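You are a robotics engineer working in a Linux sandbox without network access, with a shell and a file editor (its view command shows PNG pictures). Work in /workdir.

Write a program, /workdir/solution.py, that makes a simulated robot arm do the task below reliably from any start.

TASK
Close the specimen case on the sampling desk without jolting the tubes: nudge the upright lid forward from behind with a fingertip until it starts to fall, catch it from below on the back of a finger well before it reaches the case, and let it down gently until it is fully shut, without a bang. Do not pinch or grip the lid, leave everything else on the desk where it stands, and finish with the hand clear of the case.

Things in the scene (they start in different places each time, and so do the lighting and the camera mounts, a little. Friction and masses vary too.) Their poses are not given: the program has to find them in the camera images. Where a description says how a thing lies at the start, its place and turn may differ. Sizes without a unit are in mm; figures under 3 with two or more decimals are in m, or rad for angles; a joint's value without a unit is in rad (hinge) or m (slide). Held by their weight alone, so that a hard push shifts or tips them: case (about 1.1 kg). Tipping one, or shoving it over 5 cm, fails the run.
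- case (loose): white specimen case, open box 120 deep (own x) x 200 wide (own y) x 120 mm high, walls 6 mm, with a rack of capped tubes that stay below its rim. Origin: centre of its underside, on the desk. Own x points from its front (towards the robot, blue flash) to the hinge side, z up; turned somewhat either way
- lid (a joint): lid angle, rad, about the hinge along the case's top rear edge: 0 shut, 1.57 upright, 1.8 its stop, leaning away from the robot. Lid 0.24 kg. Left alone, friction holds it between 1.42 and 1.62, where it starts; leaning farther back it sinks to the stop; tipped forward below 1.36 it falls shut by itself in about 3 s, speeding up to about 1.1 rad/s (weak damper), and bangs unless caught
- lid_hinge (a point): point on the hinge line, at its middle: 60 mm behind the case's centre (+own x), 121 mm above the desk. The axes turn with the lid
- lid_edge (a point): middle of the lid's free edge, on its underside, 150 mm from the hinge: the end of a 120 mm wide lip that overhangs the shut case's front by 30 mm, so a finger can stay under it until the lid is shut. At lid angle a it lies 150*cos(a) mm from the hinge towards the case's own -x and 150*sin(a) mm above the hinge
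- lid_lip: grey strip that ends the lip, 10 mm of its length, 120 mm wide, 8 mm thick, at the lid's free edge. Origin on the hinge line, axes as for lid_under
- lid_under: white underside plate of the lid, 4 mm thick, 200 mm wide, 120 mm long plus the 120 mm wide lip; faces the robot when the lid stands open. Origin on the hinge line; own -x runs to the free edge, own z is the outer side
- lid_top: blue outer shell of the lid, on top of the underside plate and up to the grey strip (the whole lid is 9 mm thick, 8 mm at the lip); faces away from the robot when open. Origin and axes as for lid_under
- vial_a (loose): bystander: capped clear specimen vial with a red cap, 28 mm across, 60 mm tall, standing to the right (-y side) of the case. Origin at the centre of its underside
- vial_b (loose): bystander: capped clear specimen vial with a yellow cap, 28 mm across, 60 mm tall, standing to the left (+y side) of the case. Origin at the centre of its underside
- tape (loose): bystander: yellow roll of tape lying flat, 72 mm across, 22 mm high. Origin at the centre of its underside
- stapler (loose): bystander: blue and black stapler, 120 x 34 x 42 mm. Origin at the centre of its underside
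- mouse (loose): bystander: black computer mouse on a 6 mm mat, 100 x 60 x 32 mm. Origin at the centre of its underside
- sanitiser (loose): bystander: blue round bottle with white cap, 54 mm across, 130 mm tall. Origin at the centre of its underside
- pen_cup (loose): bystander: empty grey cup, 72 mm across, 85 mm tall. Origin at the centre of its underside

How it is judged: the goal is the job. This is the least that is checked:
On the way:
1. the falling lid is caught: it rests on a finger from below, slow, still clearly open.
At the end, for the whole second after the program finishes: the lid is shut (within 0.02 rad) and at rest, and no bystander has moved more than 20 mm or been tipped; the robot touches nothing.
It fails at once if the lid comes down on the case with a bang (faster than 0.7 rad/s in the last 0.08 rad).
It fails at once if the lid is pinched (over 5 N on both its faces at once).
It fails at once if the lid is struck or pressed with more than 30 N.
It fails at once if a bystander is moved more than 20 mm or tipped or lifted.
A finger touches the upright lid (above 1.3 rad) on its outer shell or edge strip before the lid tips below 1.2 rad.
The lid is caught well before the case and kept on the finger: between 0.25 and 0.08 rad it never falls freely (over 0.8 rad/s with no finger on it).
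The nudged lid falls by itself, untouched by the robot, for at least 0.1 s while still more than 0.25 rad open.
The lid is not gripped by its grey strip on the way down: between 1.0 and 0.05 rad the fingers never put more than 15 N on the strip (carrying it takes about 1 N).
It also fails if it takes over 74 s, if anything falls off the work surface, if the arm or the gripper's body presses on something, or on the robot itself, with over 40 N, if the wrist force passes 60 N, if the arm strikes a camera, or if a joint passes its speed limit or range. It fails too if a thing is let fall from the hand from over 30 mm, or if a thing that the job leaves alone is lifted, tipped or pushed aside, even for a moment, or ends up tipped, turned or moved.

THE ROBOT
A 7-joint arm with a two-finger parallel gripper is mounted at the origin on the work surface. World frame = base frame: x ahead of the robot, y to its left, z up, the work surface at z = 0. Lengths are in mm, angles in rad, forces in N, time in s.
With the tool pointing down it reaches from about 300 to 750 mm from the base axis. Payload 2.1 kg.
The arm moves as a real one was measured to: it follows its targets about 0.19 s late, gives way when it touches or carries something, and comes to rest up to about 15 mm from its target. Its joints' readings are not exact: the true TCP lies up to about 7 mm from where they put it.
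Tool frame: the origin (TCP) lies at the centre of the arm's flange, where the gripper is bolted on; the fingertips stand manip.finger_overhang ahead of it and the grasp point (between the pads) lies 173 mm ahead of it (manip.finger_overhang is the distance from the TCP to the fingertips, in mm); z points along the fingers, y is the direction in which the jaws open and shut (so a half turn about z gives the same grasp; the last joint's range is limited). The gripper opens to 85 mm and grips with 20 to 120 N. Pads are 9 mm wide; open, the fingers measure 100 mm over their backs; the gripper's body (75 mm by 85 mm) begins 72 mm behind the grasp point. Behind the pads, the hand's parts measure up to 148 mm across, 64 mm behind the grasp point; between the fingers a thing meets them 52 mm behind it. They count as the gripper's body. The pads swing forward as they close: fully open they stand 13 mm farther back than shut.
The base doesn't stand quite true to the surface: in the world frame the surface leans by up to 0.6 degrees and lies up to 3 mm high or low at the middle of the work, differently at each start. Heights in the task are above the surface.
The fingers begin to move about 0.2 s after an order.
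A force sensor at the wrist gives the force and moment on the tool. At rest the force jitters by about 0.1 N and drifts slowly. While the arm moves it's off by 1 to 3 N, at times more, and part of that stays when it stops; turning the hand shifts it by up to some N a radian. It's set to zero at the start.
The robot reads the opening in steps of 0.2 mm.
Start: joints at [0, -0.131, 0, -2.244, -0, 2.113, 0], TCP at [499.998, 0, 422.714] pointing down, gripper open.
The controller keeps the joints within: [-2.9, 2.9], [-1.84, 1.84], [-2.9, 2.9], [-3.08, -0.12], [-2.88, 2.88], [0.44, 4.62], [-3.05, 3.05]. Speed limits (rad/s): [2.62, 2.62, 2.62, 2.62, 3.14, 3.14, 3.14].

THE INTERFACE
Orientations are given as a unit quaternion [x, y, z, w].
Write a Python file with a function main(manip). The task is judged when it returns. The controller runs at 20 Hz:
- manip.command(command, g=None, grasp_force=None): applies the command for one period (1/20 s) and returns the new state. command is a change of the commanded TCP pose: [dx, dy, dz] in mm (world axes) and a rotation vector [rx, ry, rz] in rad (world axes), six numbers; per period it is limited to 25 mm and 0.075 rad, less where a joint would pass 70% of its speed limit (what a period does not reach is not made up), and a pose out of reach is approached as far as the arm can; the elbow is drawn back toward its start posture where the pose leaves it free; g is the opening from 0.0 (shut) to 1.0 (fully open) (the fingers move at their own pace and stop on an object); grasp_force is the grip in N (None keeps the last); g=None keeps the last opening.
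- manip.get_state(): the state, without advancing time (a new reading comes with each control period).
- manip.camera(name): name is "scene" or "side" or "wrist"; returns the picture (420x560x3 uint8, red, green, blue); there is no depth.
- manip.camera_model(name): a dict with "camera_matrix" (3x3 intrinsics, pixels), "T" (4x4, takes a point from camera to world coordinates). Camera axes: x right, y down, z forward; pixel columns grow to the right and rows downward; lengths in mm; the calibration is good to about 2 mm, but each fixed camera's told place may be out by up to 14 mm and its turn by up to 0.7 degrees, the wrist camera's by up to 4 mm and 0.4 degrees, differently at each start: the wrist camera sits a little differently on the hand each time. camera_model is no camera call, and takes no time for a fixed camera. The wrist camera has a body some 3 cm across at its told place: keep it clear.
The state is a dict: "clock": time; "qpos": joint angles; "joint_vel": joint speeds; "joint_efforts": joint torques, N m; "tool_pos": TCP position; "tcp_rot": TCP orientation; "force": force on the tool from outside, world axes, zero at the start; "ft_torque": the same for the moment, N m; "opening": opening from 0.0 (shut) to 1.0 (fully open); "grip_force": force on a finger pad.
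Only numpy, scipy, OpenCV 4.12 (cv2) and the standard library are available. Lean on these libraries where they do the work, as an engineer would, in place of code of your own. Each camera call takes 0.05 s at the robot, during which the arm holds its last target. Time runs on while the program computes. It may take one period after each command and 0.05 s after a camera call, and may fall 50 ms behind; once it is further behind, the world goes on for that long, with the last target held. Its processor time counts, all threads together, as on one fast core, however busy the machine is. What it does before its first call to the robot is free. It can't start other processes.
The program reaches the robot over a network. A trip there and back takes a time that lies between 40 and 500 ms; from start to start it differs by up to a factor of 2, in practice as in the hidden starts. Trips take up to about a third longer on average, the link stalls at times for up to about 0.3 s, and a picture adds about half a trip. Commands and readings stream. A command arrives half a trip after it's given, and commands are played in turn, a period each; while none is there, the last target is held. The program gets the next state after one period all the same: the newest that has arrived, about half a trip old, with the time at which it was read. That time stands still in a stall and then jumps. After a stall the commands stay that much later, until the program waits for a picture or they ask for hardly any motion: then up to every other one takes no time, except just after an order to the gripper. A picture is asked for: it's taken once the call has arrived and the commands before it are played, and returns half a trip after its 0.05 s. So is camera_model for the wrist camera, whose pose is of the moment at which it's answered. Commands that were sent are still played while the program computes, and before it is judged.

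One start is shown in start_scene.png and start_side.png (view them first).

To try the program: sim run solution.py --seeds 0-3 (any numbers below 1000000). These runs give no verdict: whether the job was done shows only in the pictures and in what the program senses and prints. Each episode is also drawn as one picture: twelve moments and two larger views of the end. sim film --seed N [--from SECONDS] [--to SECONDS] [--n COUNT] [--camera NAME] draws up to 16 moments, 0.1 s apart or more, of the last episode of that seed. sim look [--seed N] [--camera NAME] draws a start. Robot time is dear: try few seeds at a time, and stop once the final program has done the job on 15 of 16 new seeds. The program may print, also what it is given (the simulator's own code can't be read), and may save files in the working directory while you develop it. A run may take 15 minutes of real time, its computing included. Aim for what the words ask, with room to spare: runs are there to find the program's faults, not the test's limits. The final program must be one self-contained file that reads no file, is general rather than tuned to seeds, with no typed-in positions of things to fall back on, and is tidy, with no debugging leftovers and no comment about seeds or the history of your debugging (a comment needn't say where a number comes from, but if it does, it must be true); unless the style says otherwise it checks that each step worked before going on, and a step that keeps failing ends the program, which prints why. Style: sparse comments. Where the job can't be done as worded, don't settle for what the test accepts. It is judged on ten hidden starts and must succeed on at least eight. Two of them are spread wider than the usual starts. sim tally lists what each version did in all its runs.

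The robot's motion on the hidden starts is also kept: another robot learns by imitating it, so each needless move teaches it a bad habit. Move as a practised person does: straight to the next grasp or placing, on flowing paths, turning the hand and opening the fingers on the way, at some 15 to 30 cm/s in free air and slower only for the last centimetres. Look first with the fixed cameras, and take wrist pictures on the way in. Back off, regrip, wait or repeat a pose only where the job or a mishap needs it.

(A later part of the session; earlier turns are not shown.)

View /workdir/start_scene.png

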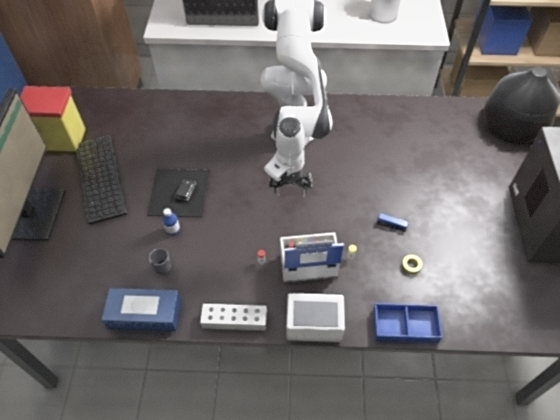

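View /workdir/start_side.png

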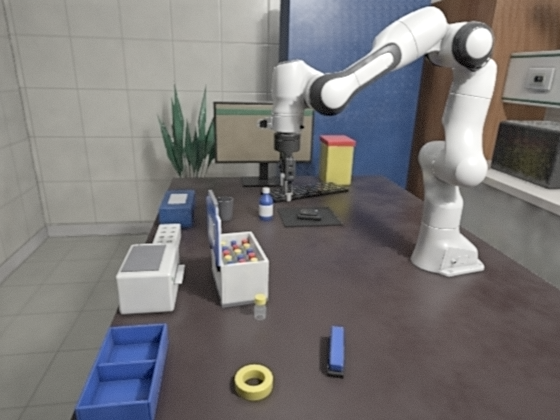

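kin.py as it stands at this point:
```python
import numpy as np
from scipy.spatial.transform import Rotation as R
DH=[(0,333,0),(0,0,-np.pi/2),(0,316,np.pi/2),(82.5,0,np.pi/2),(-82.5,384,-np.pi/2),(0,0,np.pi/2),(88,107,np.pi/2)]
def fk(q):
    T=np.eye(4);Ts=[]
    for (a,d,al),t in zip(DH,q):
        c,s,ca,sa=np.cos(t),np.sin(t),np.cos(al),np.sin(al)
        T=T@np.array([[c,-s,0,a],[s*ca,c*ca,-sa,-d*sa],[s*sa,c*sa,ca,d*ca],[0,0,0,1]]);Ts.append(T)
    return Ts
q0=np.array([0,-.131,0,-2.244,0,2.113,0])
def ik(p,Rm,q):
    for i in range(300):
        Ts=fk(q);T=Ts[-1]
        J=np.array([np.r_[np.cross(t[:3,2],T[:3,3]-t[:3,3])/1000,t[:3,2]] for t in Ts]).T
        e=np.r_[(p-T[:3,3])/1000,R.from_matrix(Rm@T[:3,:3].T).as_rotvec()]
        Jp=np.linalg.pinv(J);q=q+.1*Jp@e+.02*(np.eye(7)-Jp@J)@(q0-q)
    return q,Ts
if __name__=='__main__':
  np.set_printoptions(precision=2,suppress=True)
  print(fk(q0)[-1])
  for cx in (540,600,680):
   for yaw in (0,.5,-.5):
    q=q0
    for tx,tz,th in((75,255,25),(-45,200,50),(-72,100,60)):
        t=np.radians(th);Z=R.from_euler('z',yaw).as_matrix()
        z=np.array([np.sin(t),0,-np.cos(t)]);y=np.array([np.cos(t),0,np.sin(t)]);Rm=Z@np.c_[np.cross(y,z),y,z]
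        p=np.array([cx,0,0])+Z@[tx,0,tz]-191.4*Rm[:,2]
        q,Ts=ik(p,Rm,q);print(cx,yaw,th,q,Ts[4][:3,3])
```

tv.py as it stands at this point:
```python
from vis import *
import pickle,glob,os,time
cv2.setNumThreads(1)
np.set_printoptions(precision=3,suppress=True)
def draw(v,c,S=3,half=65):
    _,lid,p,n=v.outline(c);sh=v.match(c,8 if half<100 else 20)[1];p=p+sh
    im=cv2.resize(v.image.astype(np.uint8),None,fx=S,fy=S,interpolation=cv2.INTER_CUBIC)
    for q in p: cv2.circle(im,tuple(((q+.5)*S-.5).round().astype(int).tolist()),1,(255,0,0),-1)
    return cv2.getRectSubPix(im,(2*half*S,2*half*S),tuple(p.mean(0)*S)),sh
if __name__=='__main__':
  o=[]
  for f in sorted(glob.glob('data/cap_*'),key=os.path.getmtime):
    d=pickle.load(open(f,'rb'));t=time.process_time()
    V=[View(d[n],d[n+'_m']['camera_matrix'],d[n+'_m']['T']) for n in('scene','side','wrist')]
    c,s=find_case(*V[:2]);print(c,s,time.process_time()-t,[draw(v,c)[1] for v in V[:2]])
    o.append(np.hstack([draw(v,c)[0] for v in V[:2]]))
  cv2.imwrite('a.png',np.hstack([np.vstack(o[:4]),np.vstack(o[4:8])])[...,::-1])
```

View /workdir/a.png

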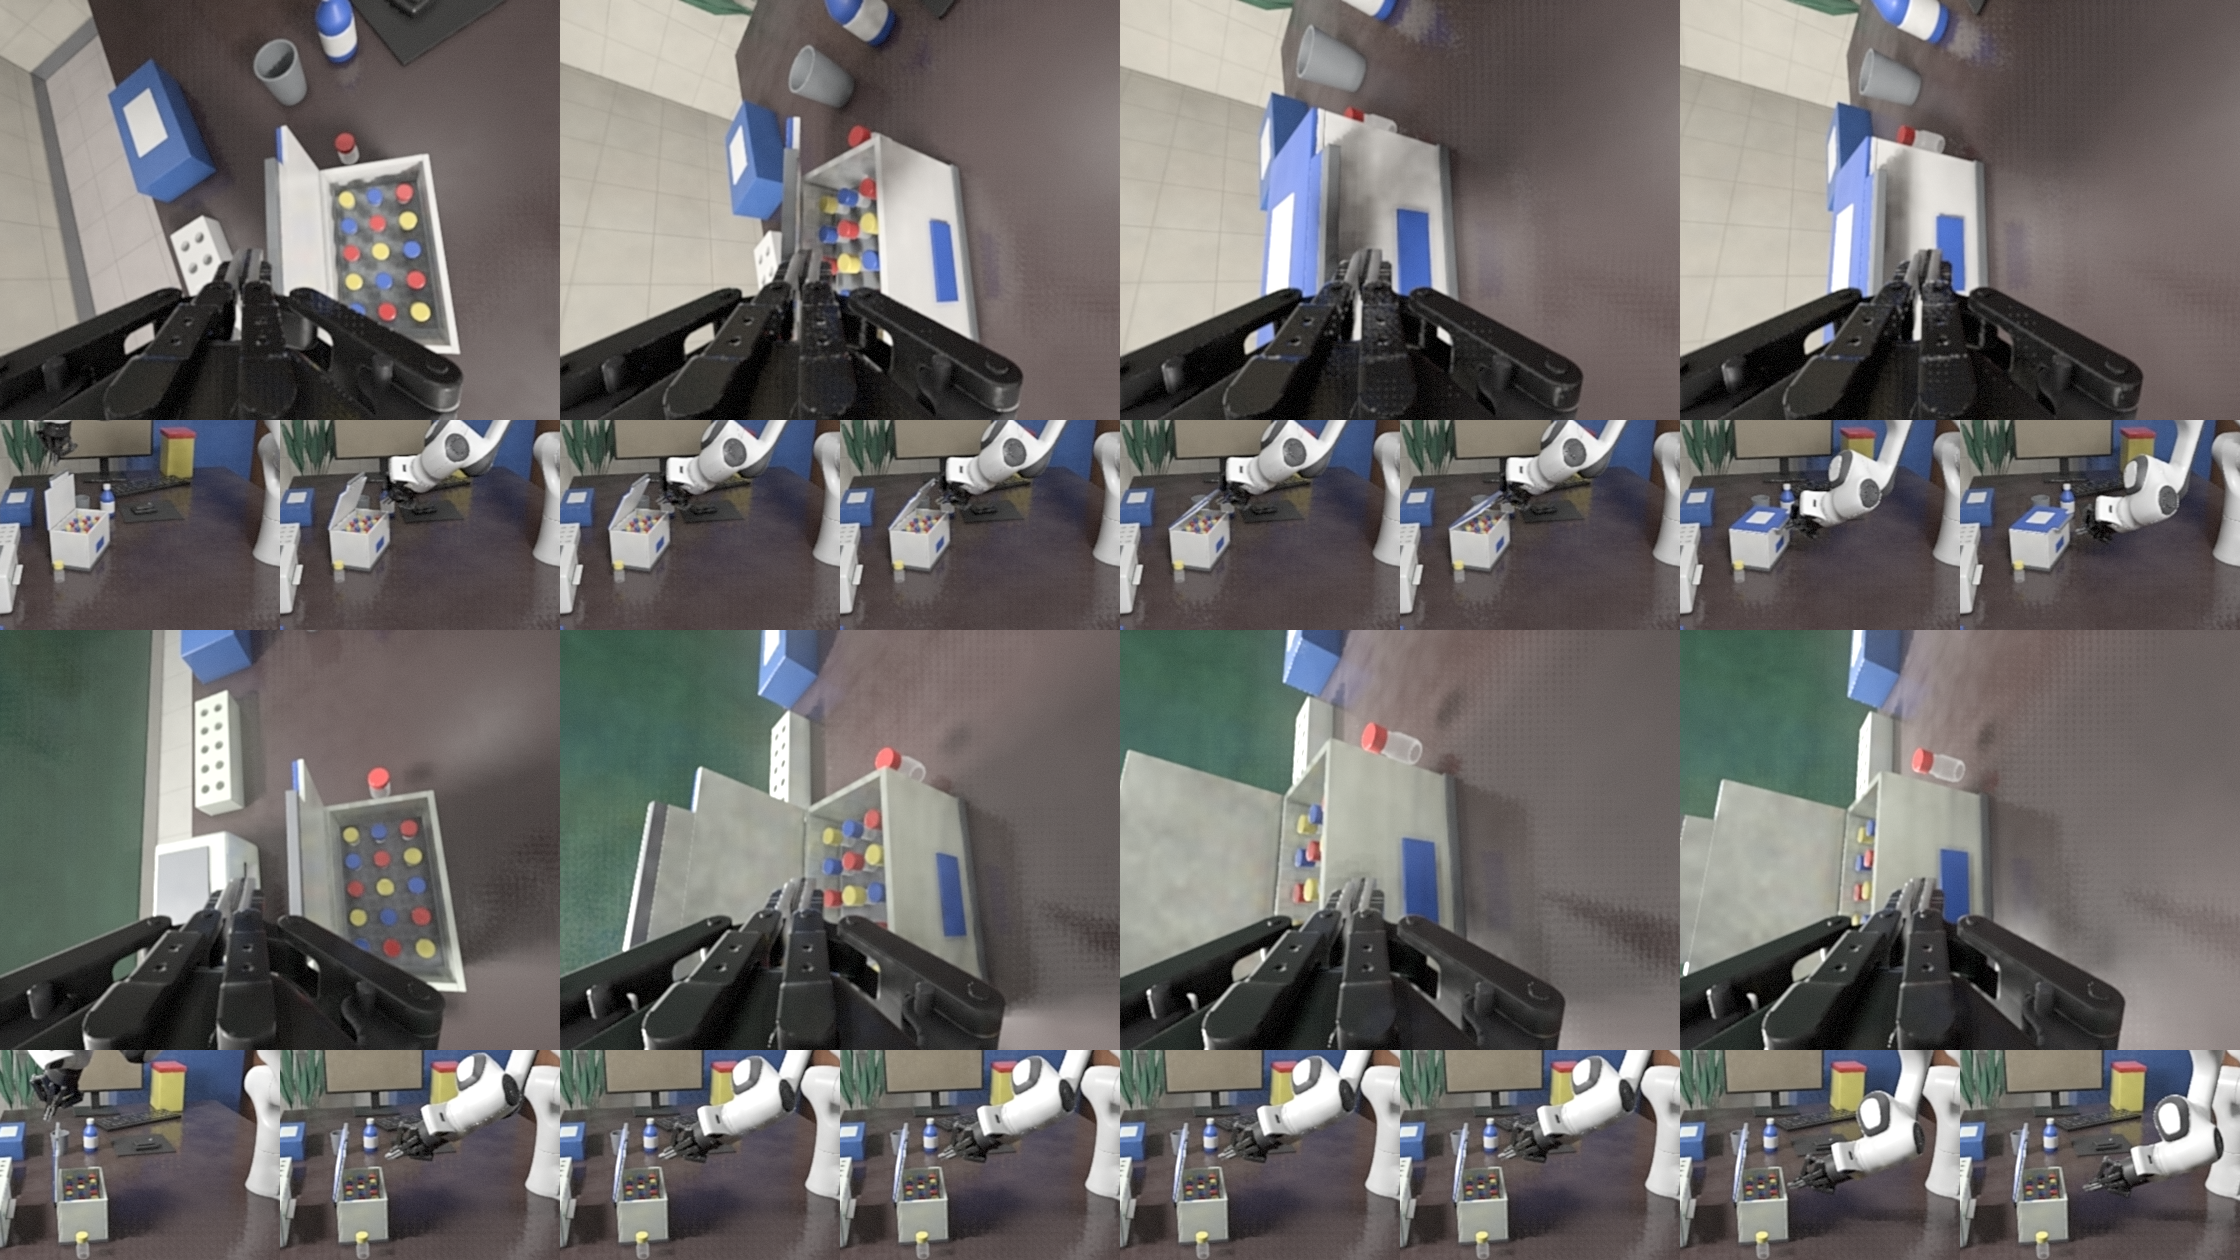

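```bash
cd /workdir; cat > ident.py <<'E'
import pickle,sys,numpy as np
from kin import *
from scipy.optimize import least_squares
np.set_printoptions(precision=4,suppress=True,linewidth=200)
def jac(q):
    Ts=fk(q);T=Ts[-1];tip=T[:3,3]+191.4*T[:3,2]
    return np.array([np.r_[np.cross(t[:3,2],tip-t[:3,3]),200*t[:3,2]] for t in Ts]).T,T,tip
def load(n):
    L=pickle.load(open('data/run_%s.pkl'%n,'rb'));s=L[0][1];p=s['tool_pos'].copy();r=R.from_quat(s['tcp_rot'])
    S=[s];C=[];seg=-1;prev=None
    for e in L:
        if e[0]=='cmd':
            if prev!='cmd': seg+=1;k=0
            p=p+e[1][:3];r=R.from_rotvec(e[1][3:])*r;S.append(e[2]);C.append([seg,k,e[2]['clock'],p,r]);k+=1
        elif e[0] in('img','model'): S.append(e[3])
        prev=e[0]
    t=np.array([s['clock'] for s in S]);Q=np.array([s['qpos'] for s in S])
    print('fk err',max(np.abs(fk(s['qpos'])[-1][:3,3]-s['tool_pos']).max() for s in S))
    sg=np.array([c[0] for c in C]);tc=np.zeros(len(C))
    for g in range(seg+1):
        m=sg==g;k=np.arange(m.sum())*.05;tc[m]=k+np.median(np.array([c[2] for c in C])[m]-k)
    QC=[]
    for c,tt in zip(C,tc):
        q=np.array([np.interp(tt+.45,t,Q[:,j]) for j in range(7)])
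        for i in range(4):
            J,T,tip=jac(q);q=q+np.linalg.pinv(J)@np.r_[c[3]+c[4].apply([0,0,191.4])-tip,200*(c[4]*R.from_matrix(T[:3,:3]).inv()).as_rotvec()]
        QC.append(q)
    return dict(t=t,Q=Q,tc=tc,sg=sg,QC=np.array(QC),J=np.array([jac(q)[0] for q in Q]))
def sim(D,tau,f,b,dl):
    dt=.02;T=np.arange(0,D['t'][-1]+dt,dt);tc=D['tc']+dl[D['sg']]
    QC=np.vstack([D['Q'][0],D['QC']]);tt=np.c_[tc-.0499,tc].ravel();qq=np.stack([QC[:-1],QC[1:]],1).reshape(-1,7)
    U=np.array([np.interp(T,tt,qq[:,j]) for j in range(7)]).T+b
    q=D['Q'][0].copy();o=[]
    for u in U:
        e=u-q;q=q+dt*(e-np.clip(e,-f,f))/tau;o.append(q)
    o=np.array(o);return np.array([np.interp(D['t'],T,o[:,j]) for j in range(7)]).T
if __name__=='__main__':
  for n in sys.argv[1:]:
    D=load(n);ns=D['sg'].max()+1
    def res(x): return np.r_[np.einsum('nij,nj->ni',D['J'],sim(D,x[:7],x[7:14],x[14:21],x[21:])-D['Q']).ravel(),x[14:21]*1000]
    r=least_squares(res,np.r_[[.15]*7,[.005]*7,[0]*7,[.25]*ns],x_scale=np.r_[[.05]*7,[.002]*14,[.03]*ns],loss='soft_l1',max_nfev=30)
    x=r.x;print(n,'tau',x[:7],'\n f',x[7:14],'\n b',x[14:21],'\n d',x[21:],'\n rms',r.fun[:-7].reshape(-1,6).std(0),'max',abs(r.fun[:-7].reshape(-1,6)).max(0))
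E
python3 ident.py 655798 677109
python3 -c "
import pickle,cv2,numpy as np
o=[]
for f in ('655798','677109'):
    L=pickle.load(open('data/run_%s.pkl'%f,'rb'))
    w=[e[2] for e in L if e[0]=='img' and e[1]=='wrist']
    o.append(np.hstack([cv2.resize(w[i][225:345,185:305],None,fx=6,fy=6,interpolation=cv2.INTER_CUBIC) for i in (1,3)]))
    m=[e for e in L if e[0]=='model' and e[1]=='wrist'][0]
    from scipy.spatial.transform import Rotation as R
    T=np.eye(4);T[:3,:3]=R.from_quat(m[3]['tcp_rot']).as_matrix();T[:3,3]=m[3]['tool_pos']
    X=np.linalg.inv(T)@m[2]['T'];print(X.round(4))
    for p in ([-4.5,0,191.4,1],[-4.5,7.5,191.4,1],[-4.5,-7.5,191.4,1],[-4.5,0,160,1]):
        q=m[2]['camera_matrix']@(np.linalg.inv(X)@p)[:3];print(q[:2]/q[2],(q[:2]/q[2]-(185,225))*6)
cv2.imwrite('b.png',np.vstack(o)[...,::-1])"
```

View /workdir/b.png

```text
fk err 0.02599997937278431
655798 tau [0.1304 0.1838 0.1118 0.1888 0.129  0.1562 0.1416] 
 f [0.0053 0.001  0.0054 0.0002 0.019  0.0179 0.0119] 
 b [ 0.0006 -0.0016 -0.0002  0.0002  0.0008  0.0033 -0.0062] 
 d [0.349  0.3747 0.3127 0.4995] 
 rms [3.6909 1.3919 2.9087 0.8368 1.1528 0.8822] max [13.8078  7.4001 13.0416  3.2754  2.9911  4.6891]
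fk err 0.025999978153038228
677109 tau [0.084  0.1788 0.1316 0.1822 0.122  0.1562 0.1446] 
 f [0.0052 0.005  0.0038 0.0054 0.0202 0.0155 0.0133] 
 b [-0.0002  0.0014 -0.0039  0.0015  0.0017  0.0053 -0.0073] 
 d [0.3216 0.3627 0.2934 0.4283] 
 rms [3.2786 1.0736 2.8138 0.9496 1.1578 0.9359] max [13.4295  4.0225 11.9136  2.8763  3.1903  3.6197]
[[-6.00000e-04  9.71700e-01  2.36100e-01 -6.70493e+01]
 [-1.00000e+00 -5.00000e-04 -6.00000e-04 -1.70060e+01]
 [-5.00000e-04 -2.36100e-01  9.71700e-01  1.99980e+01]
 [ 0.00000e+00  0.00000e+00  0.00000e+00  1.00000e+00]]
[246.89725086 244.59129798] [371.38350513 117.54778786]
[234.52124555 244.58647603] [297.1274733 117.5188562]
[259.27263471 244.59611968] [445.63580825 117.57671806]
[241.21000588 266.07744324] [337.26003528 246.46465946]
[[-6.00000e-04  9.71700e-01  2.36100e-01 -6.70248e+01]
 [-1.00000e+00 -5.00000e-04 -6.00000e-04 -1.69993e+01]
 [-4.00000e-04 -2.36100e-01  9.71700e-01  1.99843e+01]
 [ 0.00000e+00  0.00000e+00  0.00000e+00  1.00000e+00]]
[246.91662667 244.53855436] [371.49976    117.23132617]
[234.54123718 244.53333499] [297.24742309 117.20000995]
[259.29142205 244.54377348] [445.74853228 117.26264089]
[241.23160715 266.01393701] [337.38964292 246.08362205]
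```

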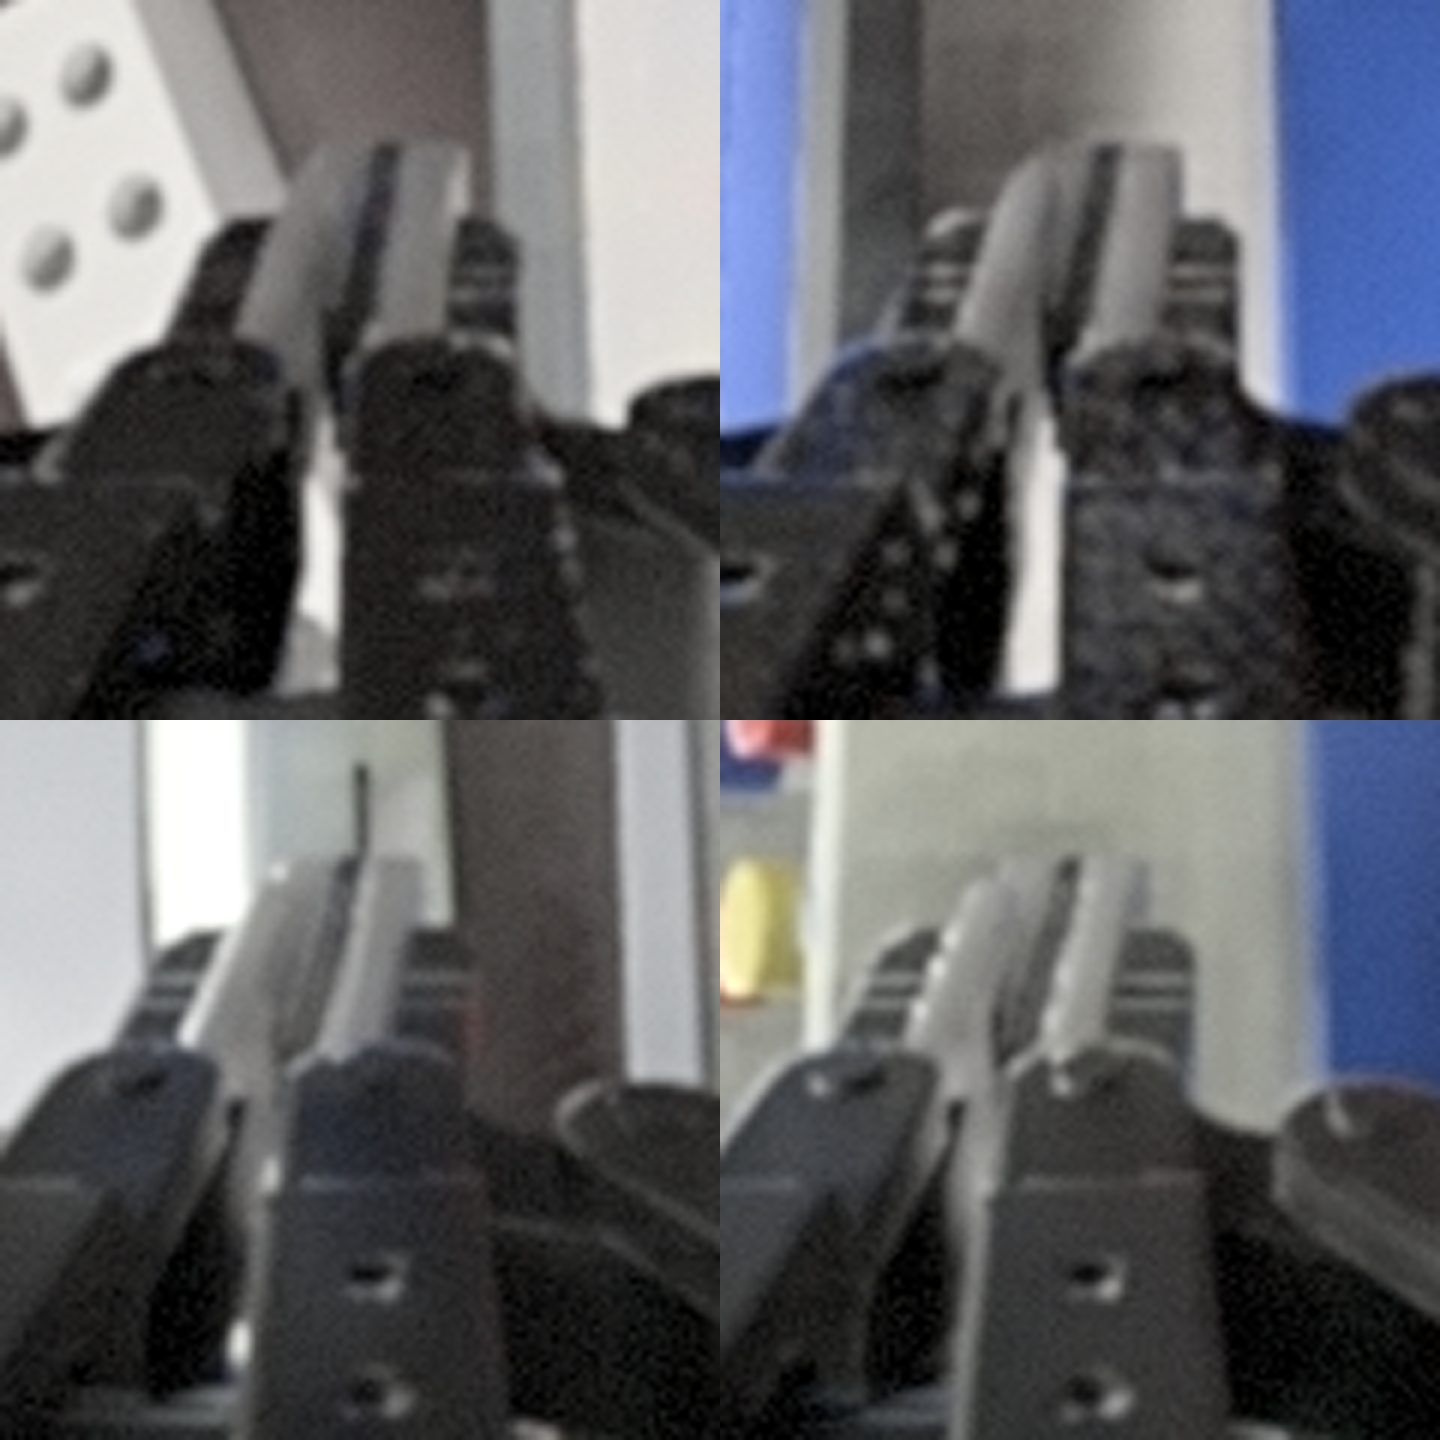

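```bash
cd /workdir; cat > ident2.py <<'E'
from ident import *
def sim(D,tau,f,b,dl,kn,m):
    dt=.02;T=np.arange(0,D['t'][-1]+dt,dt);tc=D['tc']+np.interp(D['tc'],kn,dl)
    QC=np.vstack([D['Q'][0],D['QC']]);t0=np.where(np.diff(np.r_[-1,D['sg']])>0,tc-.05,np.r_[0,tc[:-1]]+1e-4);tt=np.c_[t0,tc].ravel();qq=np.stack([QC[:-1],QC[1:]],1).reshape(-1,7)
    U=np.array([np.interp(T,tt,qq[:,j]) for j in range(7)]).T+b
    q=D['Q'][0].copy();o=[];v=0*q;a=1-np.exp(-dt/abs(m))
    for u in U:
        e=u-q;v=v+a*((e-np.minimum(np.maximum(e,-f),f))/tau-v);q=q+dt*v;o.append(q)
    o=np.array(o);return np.array([np.interp(D['t'],T,o[:,j]) for j in range(7)]).T
for n in sys.argv[1:]:
    D=load(n);kn=D['tc'][::6]
    x0=np.r_[[.15]*7,[.005]*4,[.016]*3,[0]*7,.03,[.3]*len(kn)]
    def err(x): return np.einsum('nij,nj->ni',D['J'],sim(D,x[:7],x[7:14],x[14:21],x[22:],kn,x[21])-D['Q'])
    def res(x): return np.r_[err(x).ravel(),x[14:21]*1000,np.diff(x[22:])*30]
    r=least_squares(res,x0,x_scale=np.r_[[.05]*7,[.002]*14,[.03]*(1+len(kn))],loss='soft_l1',max_nfev=25)
    x=r.x;print(n,'tau',x[:7],x[21],'\n f',x[7:14],'\n b',x[14:21],'\n d',x[22:].round(2),'\n rms',err(x).std(0),'max',abs(err(x)).max(0))
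E
export OMP_NUM_THREADS=1; python3 ident2.py 655798 & python3 ident2.py 677109; wait
cat > tw.py <<'E'
from tv import *
import sys
def pose_of(s): return frame(Rotation.from_quat(s['tcp_rot']).as_rotvec(), s['tool_pos'])
o=[]
for f in sys.argv[1:]:
    L=pickle.load(open('data/run_%s.pkl'%f,'rb'));c0=[e[1][0] for e in L if e[0]=='fit'][0]
    m=[e for e in L if e[0]=='model' and e[1]=='wrist'][0];X=np.linalg.inv(pose_of(m[3]))@m[2]['T']
    hid=cv2.fillPoly(np.zeros((420,560),np.uint8),[np.array([(0,340),(165,275),(200,275),(215,238),(275,238),(285,275),(315,275),(475,350),(475,420),(0,420)])],1)>0
    for e in [e for e in L if e[0]=='img' and e[1]=='wrist'][:2]:
        v=View(e[2],m[2]['camera_matrix'],pose_of(e[3])@X,hid)
        sc,sh=v.match(c0,30,2);c,s=fit_case([v],[sh],c0,(15,15,4,.05,.1),.01);print(c0,c,sc,sh,s)
        _,lid,p,n=v.outline(c);im=cv2.resize(e[2],None,fx=2,fy=2,interpolation=cv2.INTER_CUBIC)
        for q in p: cv2.circle(im,tuple(((q+.5)*2-.5).round().astype(int).tolist()),1,(255,0,0),-1)
        o.append(im[160:760,360:1060])
cv2.imwrite('a.png',np.vstack([np.hstack(o[:2]),np.hstack(o[2:4])])[...,::-1])
E
python3 tw.py 655798 677109
```

View /workdir/a.png

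```text
fk err 0.02599997937278431
655798 tau [0.1147 0.1912 0.1291 0.1966 0.1302 0.1761 0.1449] 0.026857717951245547 
 f [ 0.0055  0.0013  0.0057 -0.      0.0202  0.018   0.0127] 
 b [ 0.0005 -0.0023  0.0006 -0.0003  0.0009  0.0021 -0.006 ] 
 d [0.39 0.28 0.35 0.34 0.35 0.36 0.37 0.28 0.24 0.62 0.55 0.52 0.48 0.34 0.35 0.42 0.36 0.3  0.29 0.28 0.26 0.28 0.36 0.5  0.51 0.5  0.45] 
 rms [2.494  1.0632 2.3676 0.5937 1.1587 0.5906] max [13.3969  6.3471 14.4415  2.9032  2.7004  2.7131]
fk err 0.025999978153038228
677109 tau [0.1437 0.2294 0.197  0.238  0.1769 0.2131 0.197 ] 0.06165677526265234 
 f [0.0056 0.0041 0.0038 0.0022 0.0204 0.0171 0.0132] 
 b [-0.      0.0008 -0.0016  0.0023  0.0023  0.0015 -0.0066] 
 d [0.36 0.25 0.26 0.27 0.27 0.26 0.32 0.19 0.19 0.49 0.47 0.44 0.42 0.29 0.29 0.33 0.33 0.24 0.25 0.25 0.24 0.25 0.33 0.38 0.4  0.4  0.37] 
 rms [2.5966 1.1858 2.4401 0.7217 1.1695 0.77  ] max [14.3524  4.587  12.3642  2.1096  3.2742  2.5713]
[619.771 -98.509   0.036  -0.414   1.576] [ 619.785 -132.505    9.508   -0.346    1.5  ] 0.538753787242609 [-18 -16] 0.3313768520032048
[619.771 -98.509   0.036  -0.414   1.576] [ 620.463 -112.01    10.036   -0.405    1.476] 0.7253320119980124 [ -8 -12] 0.6328458275773972
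[621.185 114.437   0.039  -0.034   1.499] [627.503  97.839   3.855   0.001   1.513] 0.4643535882007405 [-10 -12] 0.6917101800790927
[621.185 114.437   0.039  -0.034   1.499] [621.738  98.914   0.159   0.025   1.517] 0.6265459600166091 [ -4 -12] 0.36541120170894054
```

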